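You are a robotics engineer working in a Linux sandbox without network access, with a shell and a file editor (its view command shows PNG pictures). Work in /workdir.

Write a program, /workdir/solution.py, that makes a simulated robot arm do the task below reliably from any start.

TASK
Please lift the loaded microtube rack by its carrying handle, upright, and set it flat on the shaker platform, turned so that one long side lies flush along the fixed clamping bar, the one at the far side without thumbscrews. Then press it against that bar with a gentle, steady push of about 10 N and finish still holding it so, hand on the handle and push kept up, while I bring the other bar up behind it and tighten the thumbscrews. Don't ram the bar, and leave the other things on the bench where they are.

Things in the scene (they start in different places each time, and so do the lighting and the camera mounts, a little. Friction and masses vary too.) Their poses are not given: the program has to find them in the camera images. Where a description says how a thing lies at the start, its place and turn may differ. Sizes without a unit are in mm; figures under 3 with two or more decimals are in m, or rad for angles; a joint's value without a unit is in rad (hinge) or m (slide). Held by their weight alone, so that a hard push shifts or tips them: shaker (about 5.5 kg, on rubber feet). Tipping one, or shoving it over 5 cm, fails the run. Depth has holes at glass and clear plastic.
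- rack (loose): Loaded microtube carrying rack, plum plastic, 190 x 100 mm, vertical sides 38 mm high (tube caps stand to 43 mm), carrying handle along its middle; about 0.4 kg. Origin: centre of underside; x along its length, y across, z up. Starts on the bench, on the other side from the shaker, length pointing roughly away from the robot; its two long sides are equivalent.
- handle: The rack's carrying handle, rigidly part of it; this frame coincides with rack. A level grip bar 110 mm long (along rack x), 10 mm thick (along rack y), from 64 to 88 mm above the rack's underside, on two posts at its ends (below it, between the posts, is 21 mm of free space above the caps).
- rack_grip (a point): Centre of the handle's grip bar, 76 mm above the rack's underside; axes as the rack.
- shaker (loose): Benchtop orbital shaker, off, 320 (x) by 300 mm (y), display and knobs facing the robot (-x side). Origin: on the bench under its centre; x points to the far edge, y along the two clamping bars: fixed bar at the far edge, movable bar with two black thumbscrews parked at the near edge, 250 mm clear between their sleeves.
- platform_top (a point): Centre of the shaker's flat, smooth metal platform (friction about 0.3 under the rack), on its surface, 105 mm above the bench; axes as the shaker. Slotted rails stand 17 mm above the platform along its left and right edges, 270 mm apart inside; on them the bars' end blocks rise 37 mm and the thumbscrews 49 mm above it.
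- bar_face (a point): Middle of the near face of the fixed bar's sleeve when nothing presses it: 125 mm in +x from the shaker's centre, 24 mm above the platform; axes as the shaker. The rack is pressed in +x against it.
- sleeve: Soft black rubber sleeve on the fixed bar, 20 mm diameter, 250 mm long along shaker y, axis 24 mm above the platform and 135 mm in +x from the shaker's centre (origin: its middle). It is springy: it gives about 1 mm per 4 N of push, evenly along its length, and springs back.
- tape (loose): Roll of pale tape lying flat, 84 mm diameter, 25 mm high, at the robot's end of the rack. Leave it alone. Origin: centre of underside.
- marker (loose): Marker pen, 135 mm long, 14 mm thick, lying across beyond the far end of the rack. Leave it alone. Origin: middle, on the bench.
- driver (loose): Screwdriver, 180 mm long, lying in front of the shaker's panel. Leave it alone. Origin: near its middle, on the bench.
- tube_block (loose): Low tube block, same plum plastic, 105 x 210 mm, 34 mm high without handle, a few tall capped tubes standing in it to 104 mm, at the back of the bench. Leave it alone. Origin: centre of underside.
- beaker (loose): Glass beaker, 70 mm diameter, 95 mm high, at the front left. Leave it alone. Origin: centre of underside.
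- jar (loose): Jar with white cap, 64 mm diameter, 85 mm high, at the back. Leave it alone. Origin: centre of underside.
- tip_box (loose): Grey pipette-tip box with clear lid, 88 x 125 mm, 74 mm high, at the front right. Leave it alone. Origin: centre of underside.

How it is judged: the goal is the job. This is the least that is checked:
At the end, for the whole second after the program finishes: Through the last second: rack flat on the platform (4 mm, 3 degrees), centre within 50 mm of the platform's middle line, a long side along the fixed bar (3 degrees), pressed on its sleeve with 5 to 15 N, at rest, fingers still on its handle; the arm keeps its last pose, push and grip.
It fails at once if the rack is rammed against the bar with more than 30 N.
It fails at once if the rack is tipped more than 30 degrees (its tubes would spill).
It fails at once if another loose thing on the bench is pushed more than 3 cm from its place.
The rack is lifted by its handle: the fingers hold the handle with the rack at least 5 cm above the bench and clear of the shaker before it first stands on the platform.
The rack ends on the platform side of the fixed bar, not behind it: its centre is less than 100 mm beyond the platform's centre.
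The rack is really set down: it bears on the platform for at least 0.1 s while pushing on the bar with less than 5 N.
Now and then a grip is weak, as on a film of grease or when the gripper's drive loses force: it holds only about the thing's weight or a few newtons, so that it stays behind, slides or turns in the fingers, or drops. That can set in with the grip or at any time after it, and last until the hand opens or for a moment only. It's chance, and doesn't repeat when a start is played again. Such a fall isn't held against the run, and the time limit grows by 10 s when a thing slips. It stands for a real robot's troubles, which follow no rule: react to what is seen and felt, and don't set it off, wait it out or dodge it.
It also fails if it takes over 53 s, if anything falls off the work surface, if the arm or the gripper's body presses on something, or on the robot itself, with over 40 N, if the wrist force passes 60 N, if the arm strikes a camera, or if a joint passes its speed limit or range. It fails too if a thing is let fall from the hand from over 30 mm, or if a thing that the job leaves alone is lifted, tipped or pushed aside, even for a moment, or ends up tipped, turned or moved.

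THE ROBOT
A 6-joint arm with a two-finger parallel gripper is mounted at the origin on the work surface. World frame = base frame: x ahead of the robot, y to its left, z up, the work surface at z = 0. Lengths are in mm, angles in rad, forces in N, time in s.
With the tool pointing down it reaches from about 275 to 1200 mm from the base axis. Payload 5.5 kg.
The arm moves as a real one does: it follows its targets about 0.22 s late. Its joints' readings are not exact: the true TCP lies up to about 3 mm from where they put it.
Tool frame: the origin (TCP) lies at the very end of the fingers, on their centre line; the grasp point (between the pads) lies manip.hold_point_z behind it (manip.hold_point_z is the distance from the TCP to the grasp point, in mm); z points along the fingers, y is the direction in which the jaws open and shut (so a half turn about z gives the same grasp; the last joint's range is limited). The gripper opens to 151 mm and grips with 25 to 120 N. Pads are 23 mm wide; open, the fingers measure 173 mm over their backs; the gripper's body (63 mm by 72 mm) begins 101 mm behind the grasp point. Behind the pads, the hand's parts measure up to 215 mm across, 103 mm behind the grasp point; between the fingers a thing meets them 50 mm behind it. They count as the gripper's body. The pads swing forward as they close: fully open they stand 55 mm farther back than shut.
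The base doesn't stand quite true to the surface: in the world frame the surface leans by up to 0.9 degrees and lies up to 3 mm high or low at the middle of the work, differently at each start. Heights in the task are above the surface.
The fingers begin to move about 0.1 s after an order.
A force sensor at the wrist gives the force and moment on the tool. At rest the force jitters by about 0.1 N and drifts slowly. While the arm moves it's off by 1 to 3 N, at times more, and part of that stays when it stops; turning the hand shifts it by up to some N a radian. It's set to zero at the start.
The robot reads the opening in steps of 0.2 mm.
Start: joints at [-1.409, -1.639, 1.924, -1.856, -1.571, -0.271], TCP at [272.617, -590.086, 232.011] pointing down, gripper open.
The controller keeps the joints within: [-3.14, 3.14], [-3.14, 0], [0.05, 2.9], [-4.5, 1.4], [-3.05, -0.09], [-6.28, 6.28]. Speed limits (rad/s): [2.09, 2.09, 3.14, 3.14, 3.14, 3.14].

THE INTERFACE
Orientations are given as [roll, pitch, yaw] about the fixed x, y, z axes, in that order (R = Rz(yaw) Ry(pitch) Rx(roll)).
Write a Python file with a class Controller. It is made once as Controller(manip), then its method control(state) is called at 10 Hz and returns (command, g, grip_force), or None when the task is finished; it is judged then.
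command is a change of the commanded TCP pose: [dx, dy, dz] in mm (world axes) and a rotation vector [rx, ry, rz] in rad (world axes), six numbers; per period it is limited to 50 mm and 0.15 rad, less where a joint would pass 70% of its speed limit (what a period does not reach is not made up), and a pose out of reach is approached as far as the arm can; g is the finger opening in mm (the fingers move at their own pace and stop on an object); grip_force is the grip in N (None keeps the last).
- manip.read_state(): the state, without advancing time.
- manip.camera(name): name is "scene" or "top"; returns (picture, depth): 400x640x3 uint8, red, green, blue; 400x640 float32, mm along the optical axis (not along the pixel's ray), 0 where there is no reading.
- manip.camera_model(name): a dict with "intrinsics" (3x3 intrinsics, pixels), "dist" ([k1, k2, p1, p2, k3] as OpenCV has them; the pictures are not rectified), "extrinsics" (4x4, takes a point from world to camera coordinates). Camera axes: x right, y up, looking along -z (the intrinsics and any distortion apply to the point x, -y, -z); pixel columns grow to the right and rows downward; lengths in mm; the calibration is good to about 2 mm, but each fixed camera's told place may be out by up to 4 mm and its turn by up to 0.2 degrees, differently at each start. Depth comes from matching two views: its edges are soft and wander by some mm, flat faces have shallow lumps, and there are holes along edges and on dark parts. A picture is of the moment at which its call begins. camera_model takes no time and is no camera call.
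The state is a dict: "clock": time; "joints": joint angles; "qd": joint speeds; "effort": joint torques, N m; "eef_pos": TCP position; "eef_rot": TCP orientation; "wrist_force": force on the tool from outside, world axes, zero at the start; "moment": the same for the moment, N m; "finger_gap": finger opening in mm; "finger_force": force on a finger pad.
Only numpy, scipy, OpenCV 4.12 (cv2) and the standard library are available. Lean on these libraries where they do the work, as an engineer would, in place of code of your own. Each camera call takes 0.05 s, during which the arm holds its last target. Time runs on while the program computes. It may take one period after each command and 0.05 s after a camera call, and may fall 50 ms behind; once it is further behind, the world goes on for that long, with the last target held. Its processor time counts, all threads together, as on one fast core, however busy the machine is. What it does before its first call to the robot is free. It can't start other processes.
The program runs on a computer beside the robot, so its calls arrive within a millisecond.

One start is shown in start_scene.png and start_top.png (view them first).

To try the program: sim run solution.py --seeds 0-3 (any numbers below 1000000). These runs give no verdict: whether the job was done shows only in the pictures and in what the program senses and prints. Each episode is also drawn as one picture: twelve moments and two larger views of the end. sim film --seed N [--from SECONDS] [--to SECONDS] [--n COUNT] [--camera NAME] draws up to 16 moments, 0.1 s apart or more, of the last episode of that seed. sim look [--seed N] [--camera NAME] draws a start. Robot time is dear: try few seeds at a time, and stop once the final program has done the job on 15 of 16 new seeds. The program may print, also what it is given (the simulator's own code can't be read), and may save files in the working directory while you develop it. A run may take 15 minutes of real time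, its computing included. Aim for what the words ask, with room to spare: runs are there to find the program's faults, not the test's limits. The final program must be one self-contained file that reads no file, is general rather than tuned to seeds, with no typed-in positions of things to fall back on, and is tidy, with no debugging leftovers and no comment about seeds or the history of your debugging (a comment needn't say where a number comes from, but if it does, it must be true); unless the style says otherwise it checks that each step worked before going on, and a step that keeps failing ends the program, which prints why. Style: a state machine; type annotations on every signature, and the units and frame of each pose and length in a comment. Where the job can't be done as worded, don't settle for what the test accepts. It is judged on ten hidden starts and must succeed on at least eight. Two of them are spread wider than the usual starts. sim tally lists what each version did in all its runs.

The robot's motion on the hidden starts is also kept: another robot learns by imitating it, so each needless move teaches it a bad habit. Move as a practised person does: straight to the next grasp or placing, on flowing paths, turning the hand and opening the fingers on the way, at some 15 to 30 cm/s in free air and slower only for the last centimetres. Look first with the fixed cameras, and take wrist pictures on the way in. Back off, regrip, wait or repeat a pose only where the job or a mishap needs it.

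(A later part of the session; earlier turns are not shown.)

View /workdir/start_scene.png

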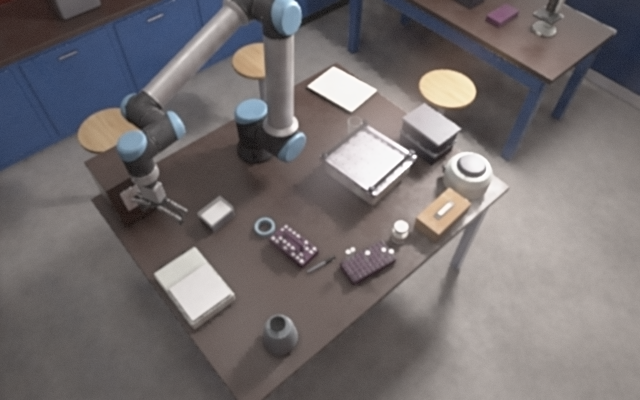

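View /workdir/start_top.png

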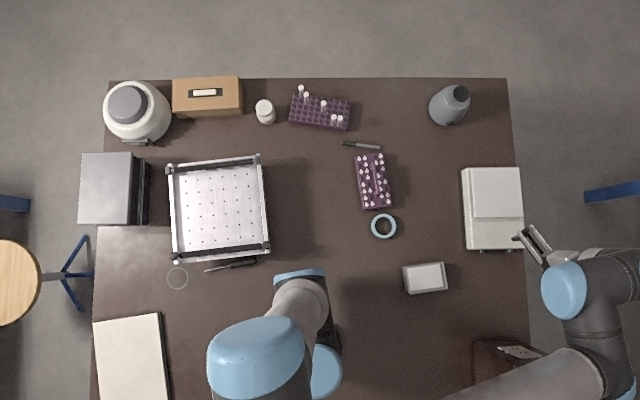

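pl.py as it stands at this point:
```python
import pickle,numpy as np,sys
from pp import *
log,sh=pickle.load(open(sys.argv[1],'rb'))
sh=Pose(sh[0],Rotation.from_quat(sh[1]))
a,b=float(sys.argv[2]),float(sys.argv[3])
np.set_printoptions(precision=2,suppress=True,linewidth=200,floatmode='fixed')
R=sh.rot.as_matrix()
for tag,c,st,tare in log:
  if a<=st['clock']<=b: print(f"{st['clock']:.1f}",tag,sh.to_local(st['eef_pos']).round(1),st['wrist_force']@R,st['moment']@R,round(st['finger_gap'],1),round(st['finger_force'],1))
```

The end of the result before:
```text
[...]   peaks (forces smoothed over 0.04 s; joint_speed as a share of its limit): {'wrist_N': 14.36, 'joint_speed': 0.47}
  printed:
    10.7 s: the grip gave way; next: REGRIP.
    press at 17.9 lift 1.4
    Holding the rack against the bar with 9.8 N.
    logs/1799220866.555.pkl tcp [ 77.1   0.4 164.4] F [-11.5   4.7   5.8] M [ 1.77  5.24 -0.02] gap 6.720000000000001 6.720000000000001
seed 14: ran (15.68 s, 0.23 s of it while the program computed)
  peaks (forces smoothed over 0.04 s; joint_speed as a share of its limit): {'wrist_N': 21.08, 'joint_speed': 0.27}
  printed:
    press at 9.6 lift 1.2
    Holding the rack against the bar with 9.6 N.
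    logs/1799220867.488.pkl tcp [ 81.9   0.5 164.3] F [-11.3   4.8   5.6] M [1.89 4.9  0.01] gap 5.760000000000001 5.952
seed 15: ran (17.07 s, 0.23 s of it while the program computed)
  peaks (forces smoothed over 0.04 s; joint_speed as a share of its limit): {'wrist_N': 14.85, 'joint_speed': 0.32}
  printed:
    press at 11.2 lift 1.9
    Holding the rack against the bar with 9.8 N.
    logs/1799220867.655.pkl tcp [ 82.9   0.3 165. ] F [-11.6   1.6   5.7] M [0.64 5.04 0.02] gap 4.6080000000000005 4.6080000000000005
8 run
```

```bash
cd /workdir; python3 pl.py logs/1799220866.555.pkl 4.8 12; echo;  python3 pl.py logs/1799220867.488.pkl 8.5 16
```

```text
4.9 carry [  82.80 -445.70  168.70] [-0.74  0.25 -3.90] [-0.01 -0.02 -0.00] 6.7 80.3
5.0 reseat [  82.70 -445.30  187.30] [-0.64 -0.25 -3.64] [-0.05  0.09 -0.01] 5.2 86.7
5.1 reseat [  82.70 -443.70  204.60] [ 0.20 -0.40 -2.22] [ 0.00 -0.02 -0.00] 5.0 106.9
5.2 reseat [  82.60 -442.30  215.70] [ 0.89  0.47 -1.91] [ 0.03 -0.02  0.01] 5.0 106.9
5.3 reseat [  82.40 -441.40  220.10] [-0.01  0.20 -2.72] [0.03 0.01 0.00] 5.0 106.9
5.4 reseat [  82.20 -441.00  220.00] [ 0.22 -0.31 -2.66] [ 0.01  0.02 -0.01] 5.0 106.9
5.5 reseat [  82.10 -441.00  216.40] [-0.11  0.41 -2.95] [ 0.02 -0.01  0.02] 5.0 106.9
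5.6 reseat [  82.10 -441.20  209.60] [ 0.27 -0.02 -2.98] [ 0.01 -0.01  0.00] 5.0 106.9
5.7 reseat [  82.20 -441.50  200.60] [-0.53  0.36 -3.86] [ 0.02 -0.02 -0.01] 5.0 106.9
5.8 reseat [  82.20 -441.80  190.00] [ 0.78 -0.19 -4.15] [ 0.00 -0.02  0.00] 5.0 106.9
5.9 reseat [  82.20 -442.30  178.60] [ 0.15  0.27 -3.46] [-0.00 -0.02  0.01] 5.0 106.9
6.0 reseat [  82.30 -442.70  166.90] [ 0.50  0.11 -3.11] [-0.00 -0.01  0.00] 5.0 106.9
6.1 reseat [  82.30 -443.10  155.00] [ 0.62  0.24 -3.18] [ 0.01 -0.02  0.01] 5.0 106.9
6.2 reseat [  82.30 -443.50  143.00] [ 1.06 -0.04 -3.89] [ 0.01 -0.00 -0.01] 5.0 106.9
6.3 reseat [  82.30 -443.90  131.10] [ 0.56  0.03 -3.65] [ 0.00 -0.02  0.01] 5.0 106.9
6.4 reseat [  82.30 -444.30  119.70] [ 0.08 -0.15 -3.83] [0.01 0.00 0.01] 5.0 106.9
6.5 reseat [  82.30 -444.70  109.60] [ 0.40 -0.16 -4.14] [-0.00 -0.03 -0.00] 5.0 106.9
6.6 reseat [  82.10 -444.90  101.10] [ 0.89 -0.07 -4.35] [ 0.01  0.01 -0.00] 5.0 106.9
6.7 reseat [  82.10 -445.00   95.10] [ 0.30 -0.30 -4.61] [-0.00 -0.00  0.01] 5.0 106.9
6.8 reseat [  82.00 -445.10   91.30] [ 0.10 -0.35 -4.24] [ 0.01 -0.01 -0.01] 5.0 106.9
6.9 reseat [  82.00 -445.20   89.40] [ 0.18 -0.27 -4.19] [-0.01 -0.02  0.00] 5.0 106.9
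7.0 reseat [  82.00 -445.20   89.30] [ 0.02 -0.13 -3.83] [ 0.00 -0.00  0.02] 5.0 106.9
7.1 reseat [  82.10 -445.30   89.50] [ 0.30 -0.23 -3.45] [ 0.01  0.01 -0.00] 5.0 106.9
7.2 reseat [  82.10 -445.30   89.30] [ 0.30 -0.06 -3.53] [-0.00  0.01  0.01] 5.0 106.9
7.3 reseat [  82.10 -445.30   88.90] [ 0.28 -0.13 -3.48] [-0.01 -0.01  0.01] 5.0 106.9
7.4 reseat [  82.10 -445.30   88.20] [ 0.23 -0.30 -3.39] [ 0.01 -0.01  0.01] 5.0 106.9
7.5 reseat [  82.10 -445.30   87.60] [ 0.14 -0.03 -3.34] [ 0.01 -0.01  0.01] 5.0 106.9
7.6 reseat [  82.10 -445.30   86.90] [ 0.16 -0.26 -3.55] [ 0.01 -0.02  0.02] 5.0 106.9
7.7 reseat [  82.10 -445.30   86.20] [ 0.34 -0.13 -3.46] [-0.00 -0.02 -0.00] 5.0 106.9
7.8 reseat [  82.10 -445.30   85.50] [ 0.42 -0.06 -3.32] [-0.00 -0.00  0.01] 5.0 106.9
7.9 reseat [  82.10 -445.30   84.80] [ 0.09  0.16 -3.64] [ 0.01  0.00 -0.01] 5.0 106.9
8.0 reseat [  82.10 -445.30   84.10] [ 0.20 -0.18 -3.41] [ 0.01 -0.00 -0.00] 5.0 106.9
8.1 reseat [  82.10 -445.30   83.40] [ 0.17 -0.21 -3.59] [-0.01 -0.01  0.00] 5.0 106.9
8.2 reseat [  82.10 -445.30   82.70] [ 0.23 -0.15 -3.57] [ 0.00 -0.00 -0.00] 5.0 106.9
8.3 reseat [  82.10 -445.30   82.00] [ 0.24  0.04 -3.67] [-0.01 -0.01  0.01] 5.0 106.9
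8.4 reseat [  82.10 -445.30   81.30] [ 0.18  0.13 -3.71] [-0.00 -0.01 -0.00] 5.0 106.9
8.5 reseat [  82.10 -445.30   80.60] [ 0.57  0.07 -3.60] [ 0.00 -0.01  0.01] 5.0 106.9
8.6 reseat [  82.10 -445.30   79.90] [ 0.49  0.10 -3.72] [ 0.00 -0.00 -0.00] 5.0 106.9
8.7 reseat [  82.10 -445.30   79.20] [ 0.45 -0.02 -3.54] [-0.00 -0.02 -0.01] 5.0 106.9
8.8 reseat [  82.10 -445.30   78.50] [ 0.18 -0.30 -3.41] [-0.01 -0.00  0.01] 5.0 106.9
8.9 reseat [  82.10 -445.30   77.80] [ 0.21 -0.19 -3.47] [-0.00 -0.00  0.00] 5.0 106.9
9.0 reseat [  82.10 -445.30   77.10] [-0.03 -0.22 -3.75] [0.01 0.01 0.01] 5.0 106.9
9.1 reseat [  82.10 -445.30   76.40] [ 0.42 -0.03 -3.52] [ 0.02 -0.00 -0.00] 5.0 106.9
9.2 reseat [  82.10 -445.30   75.70] [ 0.33 -0.19 -3.68] [ 0.00 -0.01  0.01] 5.0 106.9
9.3 reseat [  82.10 -445.30   75.00] [ 0.29 -0.10 -3.80] [ 0.01 -0.00  0.00] 5.0 106.9
9.4 reseat [  82.10 -445.30   74.30] [ 0.15 -0.23 -3.81] [ 0.00 -0.01  0.02] 5.0 106.9
9.5 reseat [  82.10 -445.30   73.60] [ 0.33 -0.11 -3.49] [ 0.01 -0.02  0.01] 5.0 106.9
9.6 reseat [  82.10 -445.30   72.90] [ 0.27 -0.14 -3.59] [ 0.00 -0.02 -0.01] 5.0 106.9
9.7 reseat [  82.10 -445.30   72.20] [ 0.27 -0.08 -3.71] [ 0.01 -0.01  0.00] 5.0 106.9
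9.8 reseat [  82.10 -445.30   71.50] [ 0.36 -0.10 -3.38] [-0.01 -0.02  0.02] 5.0 106.9
9.9 reseat [  82.10 -445.30   70.80] [ 0.33 -0.09 -3.41] [ 0.01 -0.01 -0.00] 5.0 106.9
10.0 reseat [  82.10 -445.30   70.10] [ 0.28 -0.17 -3.43] [-0.00 -0.01 -0.01] 5.0 106.9
10.1 reseat [  82.10 -445.30   69.40] [ 0.08  0.04 -3.53] [-0.01 -0.00  0.01] 5.0 106.9
10.2 reseat [  82.10 -445.30   68.70] [ 0.44 -0.10 -3.82] [-0.01 -0.01  0.01] 5.0 106.9
10.3 reseat [  82.10 -445.30   68.00] [ 0.29  0.09 -3.54] [ 0.00 -0.02 -0.01] 5.0 106.9
10.4 reseat [  82.10 -445.30   67.30] [ 0.19 -0.12 -3.51] [-0.00 -0.01  0.00] 5.0 106.9
10.5 reseat [  82.10 -445.30   66.60] [ 0.22 -0.11 -3.46] [ 0.01 -0.01 -0.01] 5.0 106.9
10.6 reseat [  82.10 -445.30   65.90] [-0.02 -0.40 -1.75] [-0.05  0.03 -0.00] 5.0 107.2
10.7 regrip [  82.50 -445.60   65.60] [-2.17  0.87  8.62] [0.60 0.83 0.02] 5.0 108.3
10.8 regrip [  82.90 -445.90   65.60] [-2.97  1.89 14.68] [ 0.89  1.23 -0.00] 5.0 108.8
10.9 regrip [  82.40 -445.50   65.00] [0.33 0.06 0.04] [0.01 0.02 0.01] 19.2 0.0
11.0 regrip [  82.40 -445.50   65.30] [0.37 0.14 0.22] [-0.01 -0.01 -0.01] 35.3 0.0
11.1 regrip [  82.40 -445.50   65.50] [0.35 0.19 0.18] [-0.01 -0.01 -0.00] 44.9 0.0
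11.2 regrip [  82.40 -445.50   65.50] [ 0.37 -0.02  0.13] [-0.01 -0.00 -0.01] 44.9 0.0
11.3 regrip [  82.40 -445.50   65.00] [0.41 0.18 0.38] [-0.01 -0.00  0.00] 44.9 0.0
11.4 regrip [  82.40 -445.50   64.10] [ 0.31 -0.24  0.14] [-0.01 -0.01 -0.00] 44.9 0.0
11.5 regrip [  82.40 -445.50   62.70] [0.30 0.00 0.21] [-0.00 -0.02 -0.00] 44.9 0.0
11.6 regrip [  82.40 -445.50   61.10] [ 0.23 -0.11  0.08] [ 0.00 -0.00  0.00] 44.9 0.0
11.7 grasp [  82.40 -445.50   59.80] [ 0.26 -0.21 -0.21] [-0.00 -0.00 -0.01] 44.9 0.0
11.8 grasp [  82.40 -445.50   58.90] [ 0.20  0.04 -0.16] [-0.01 -0.01  0.00] 44.9 0.0
11.9 grasp [  82.40 -445.50   58.40] [ 0.40 -0.25 -0.13] [-0.01 -0.01 -0.00] 30.7 0.0
12.0 grasp [  82.40 -445.50   58.20] [ 0.34 -0.38 -0.00] [ 0.01 -0.01  0.00] 14.8 0.0

8.6 set_down [ 59.70  -0.00 168.60] [ 0.13  0.14 -3.62] [ 0.04  0.04 -0.01] 5.8 81.3
8.7 set_down [ 59.70  -0.00 167.90] [ 0.22  0.15 -3.36] [0.02 0.04 0.00] 5.8 81.3
8.8 set_down [ 59.70  -0.00 167.10] [ 0.01  0.12 -3.27] [ 0.03  0.04 -0.01] 5.8 81.3
8.9 set_down [ 59.70   0.00 166.40] [ 0.05  0.23 -3.37] [0.03 0.04 0.00] 5.8 81.3
9.0 set_down [ 59.70  -0.00 165.70] [ 0.26  0.27 -3.55] [ 0.02  0.03 -0.01] 5.8 81.3
9.1 set_down [ 59.70  -0.00 165.10] [-0.02  0.25 -3.63] [0.02 0.05 0.01] 5.8 81.3
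9.2 set_down [ 59.70  -0.00 164.40] [-0.31 -0.06 -2.09] [-0.01  0.17  0.01] 5.8 81.6
9.3 set_down [ 60.00   0.00 164.10] [-4.00 -0.18  8.53] [-0.06  1.55 -0.00] 5.8 83.4
9.4 set_down [ 60.30   0.00 164.10] [-5.74 -0.43 13.46] [-0.14  2.21 -0.00] 5.8 84.3
9.5 set_down [ 60.30   0.00 164.10] [-2.73 -0.10  7.54] [-0.03  1.12  0.00] 5.8 83.3
9.6 press [ 60.30   0.00 164.20] [-0.27  0.27  2.90] [0.10 0.04 0.01] 5.8 82.6
9.7 press [ 60.30   0.00 164.20] [0.45 0.31 1.46] [ 0.15 -0.17  0.01] 5.8 82.2
9.8 press [ 60.40   0.00 164.20] [-2.50  0.01  3.04] [ 0.05  0.86 -0.01] 5.8 82.5
9.9 press [ 61.00   0.00 164.20] [-2.12  0.16  2.34] [0.08 0.78 0.01] 5.8 82.4
10.0 press [ 61.60   0.00 164.20] [-2.07  0.26  2.35] [ 0.08  0.80 -0.01] 5.8 82.4
10.1 press [ 62.30   0.00 164.20] [-1.77  0.08  2.14] [ 0.09  0.81 -0.00] 5.8 82.3
10.2 press [ 63.00   0.00 164.20] [-1.97  0.13  2.00] [0.09 0.81 0.01] 5.8 82.3
10.3 press [ 63.70   0.00 164.20] [-1.82  0.21  1.97] [ 0.11  0.80 -0.00] 5.8 82.3
10.4 press [ 64.50   0.00 164.20] [-2.02  0.00  1.55] [ 0.10  0.78 -0.01] 5.8 82.3
10.5 press [ 65.30   0.00 164.20] [-1.78  0.14  1.57] [ 0.10  0.76 -0.01] 5.8 82.2
10.6 press [ 66.00   0.00 164.20] [-1.52  0.10  1.76] [ 0.10  0.78 -0.00] 5.8 82.2
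10.7 press [ 66.80   0.00 164.20] [-1.80  0.20  1.59] [0.09 0.76 0.00] 5.8 82.2
10.8 press [ 67.60   0.00 164.20] [-1.75  0.34  1.39] [ 0.10  0.69 -0.01] 5.8 82.2
10.9 press [ 68.40   0.00 164.20] [-1.55  0.39  1.38] [0.10 0.68 0.00] 5.8 82.2
11.0 press [ 69.10   0.00 164.20] [-1.44  0.43  1.38] [0.09 0.70 0.00] 5.8 82.2
11.1 press [ 69.90   0.00 164.20] [-1.61  0.17  1.53] [0.10 0.68 0.01] 5.8 82.2
11.2 press [ 70.70   0.00 164.20] [-1.79  0.10  1.39] [0.10 0.68 0.00] 5.8 82.2
11.3 press [ 71.50   0.00 164.20] [-1.55  0.02  1.20] [0.10 0.69 0.01] 5.8 82.2
11.4 press [ 72.30   0.00 164.20] [-1.69  0.09  1.40] [ 0.10  0.68 -0.00] 5.8 82.2
11.5 press [ 73.10   0.00 164.20] [-1.66  0.09  1.26] [0.11 0.70 0.01] 5.8 82.2
11.6 press [ 73.90   0.00 164.20] [-1.48  0.22  1.38] [ 0.10  0.70 -0.01] 5.8 82.2
11.7 press [ 74.60   0.00 164.20] [-1.57  0.13  1.54] [0.09 0.70 0.00] 5.8 82.2
11.8 press [ 75.40   0.00 164.20] [-1.64  0.00  1.29] [ 0.10  0.69 -0.00] 5.8 82.2
11.9 press [ 76.20   0.00 164.20] [-1.54  0.38  1.04] [0.09 0.68 0.00] 5.8 82.2
12.0 press [ 77.00   0.00 164.20] [-1.72  0.08  1.28] [0.09 0.68 0.00] 5.8 82.2
12.1 press [ 77.80   0.00 164.20] [-2.21  0.07  1.75] [ 0.10  0.89 -0.01] 5.8 82.3
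12.2 press [ 78.40   0.10 164.20] [-4.16  0.81  3.35] [ 0.32  1.63 -0.09] 5.8 82.6
12.3 press [ 79.10   0.10 164.10] [-5.81  1.44  5.02] [ 0.54  2.36 -0.20] 5.8 82.8
12.4 press [ 79.60   0.20 164.10] [-7.34  2.22  5.96] [ 0.80  2.90 -0.24] 5.8 83.0
12.5 press [ 80.00   0.30 164.10] [-8.32  2.54  6.45] [ 0.97  3.32 -0.28] 5.8 83.1
12.6 press [ 80.30   0.30 164.10] [-8.65  3.06  6.49] [ 1.18  3.55 -0.27] 5.8 83.1
12.7 press [ 80.60   0.40 164.20] [-8.82  3.55  6.32] [ 1.41  3.71 -0.26] 5.8 83.0
12.8 press [ 80.70   0.40 164.20] [-8.97  4.33  6.07] [ 1.58  3.83 -0.22] 5.8 82.9
12.9 press [ 80.90   0.50 164.20] [-9.37  4.63  5.64] [ 1.71  3.98 -0.19] 5.8 82.9
13.0 press [ 81.10   0.50 164.20] [-10.14   4.97   5.84] [ 1.78  4.24 -0.13] 5.8 82.8
13.1 press [ 81.30   0.50 164.20] [-10.68   4.94   5.46] [ 1.82  4.45 -0.10] 5.8 82.8
13.2 press [ 81.40   0.50 164.20] [-10.88   5.03   5.52] [ 1.84  4.63 -0.06] 5.8 82.8
13.3 press [ 81.50   0.50 164.20] [-11.23   4.86   5.25] [ 1.84  4.71 -0.02] 5.8 82.7
13.4 press [ 81.60   0.50 164.20] [-11.27   5.09   4.85] [1.86 4.75 0.00] 5.8 82.7
13.5 press [ 81.60   0.50 164.20] [-11.31   4.97   4.22] [1.86 4.76 0.03] 5.8 82.6
13.6 press [ 81.60   0.50 164.20] [-11.29   4.95   4.08] [1.86 4.79 0.03] 5.8 82.5
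13.7 press [ 81.70   0.50 164.30] [-11.26   4.96   3.66] [1.88 4.80 0.04] 5.8 82.5
13.8 press [ 81.70   0.50 164.30] [-11.24   4.98   3.44] [1.86 4.83 0.03] 5.8 82.4
13.9 press [ 81.70   0.50 164.30] [-11.37   4.91   3.20] [1.88 4.86 0.03] 5.8 82.4
14.0 press [ 81.80   0.50 164.30] [-11.49   5.03   3.11] [1.86 4.90 0.01] 5.8 82.4
14.1 press [ 81.80   0.50 164.30] [-11.41   5.02   2.86] [ 1.89  4.91 -0.00] 5.8 82.4
14.2 press [ 81.80   0.50 164.30] [-11.39   5.01   2.54] [1.88 4.89 0.01] 5.8 82.3
14.3 press [ 81.80   0.50 164.30] [-11.54   4.97   2.38] [1.89 4.93 0.02] 5.8 82.3
14.4 press [ 81.90   0.50 164.30] [-11.25   4.94   2.28] [1.89 4.90 0.01] 5.8 82.2
```

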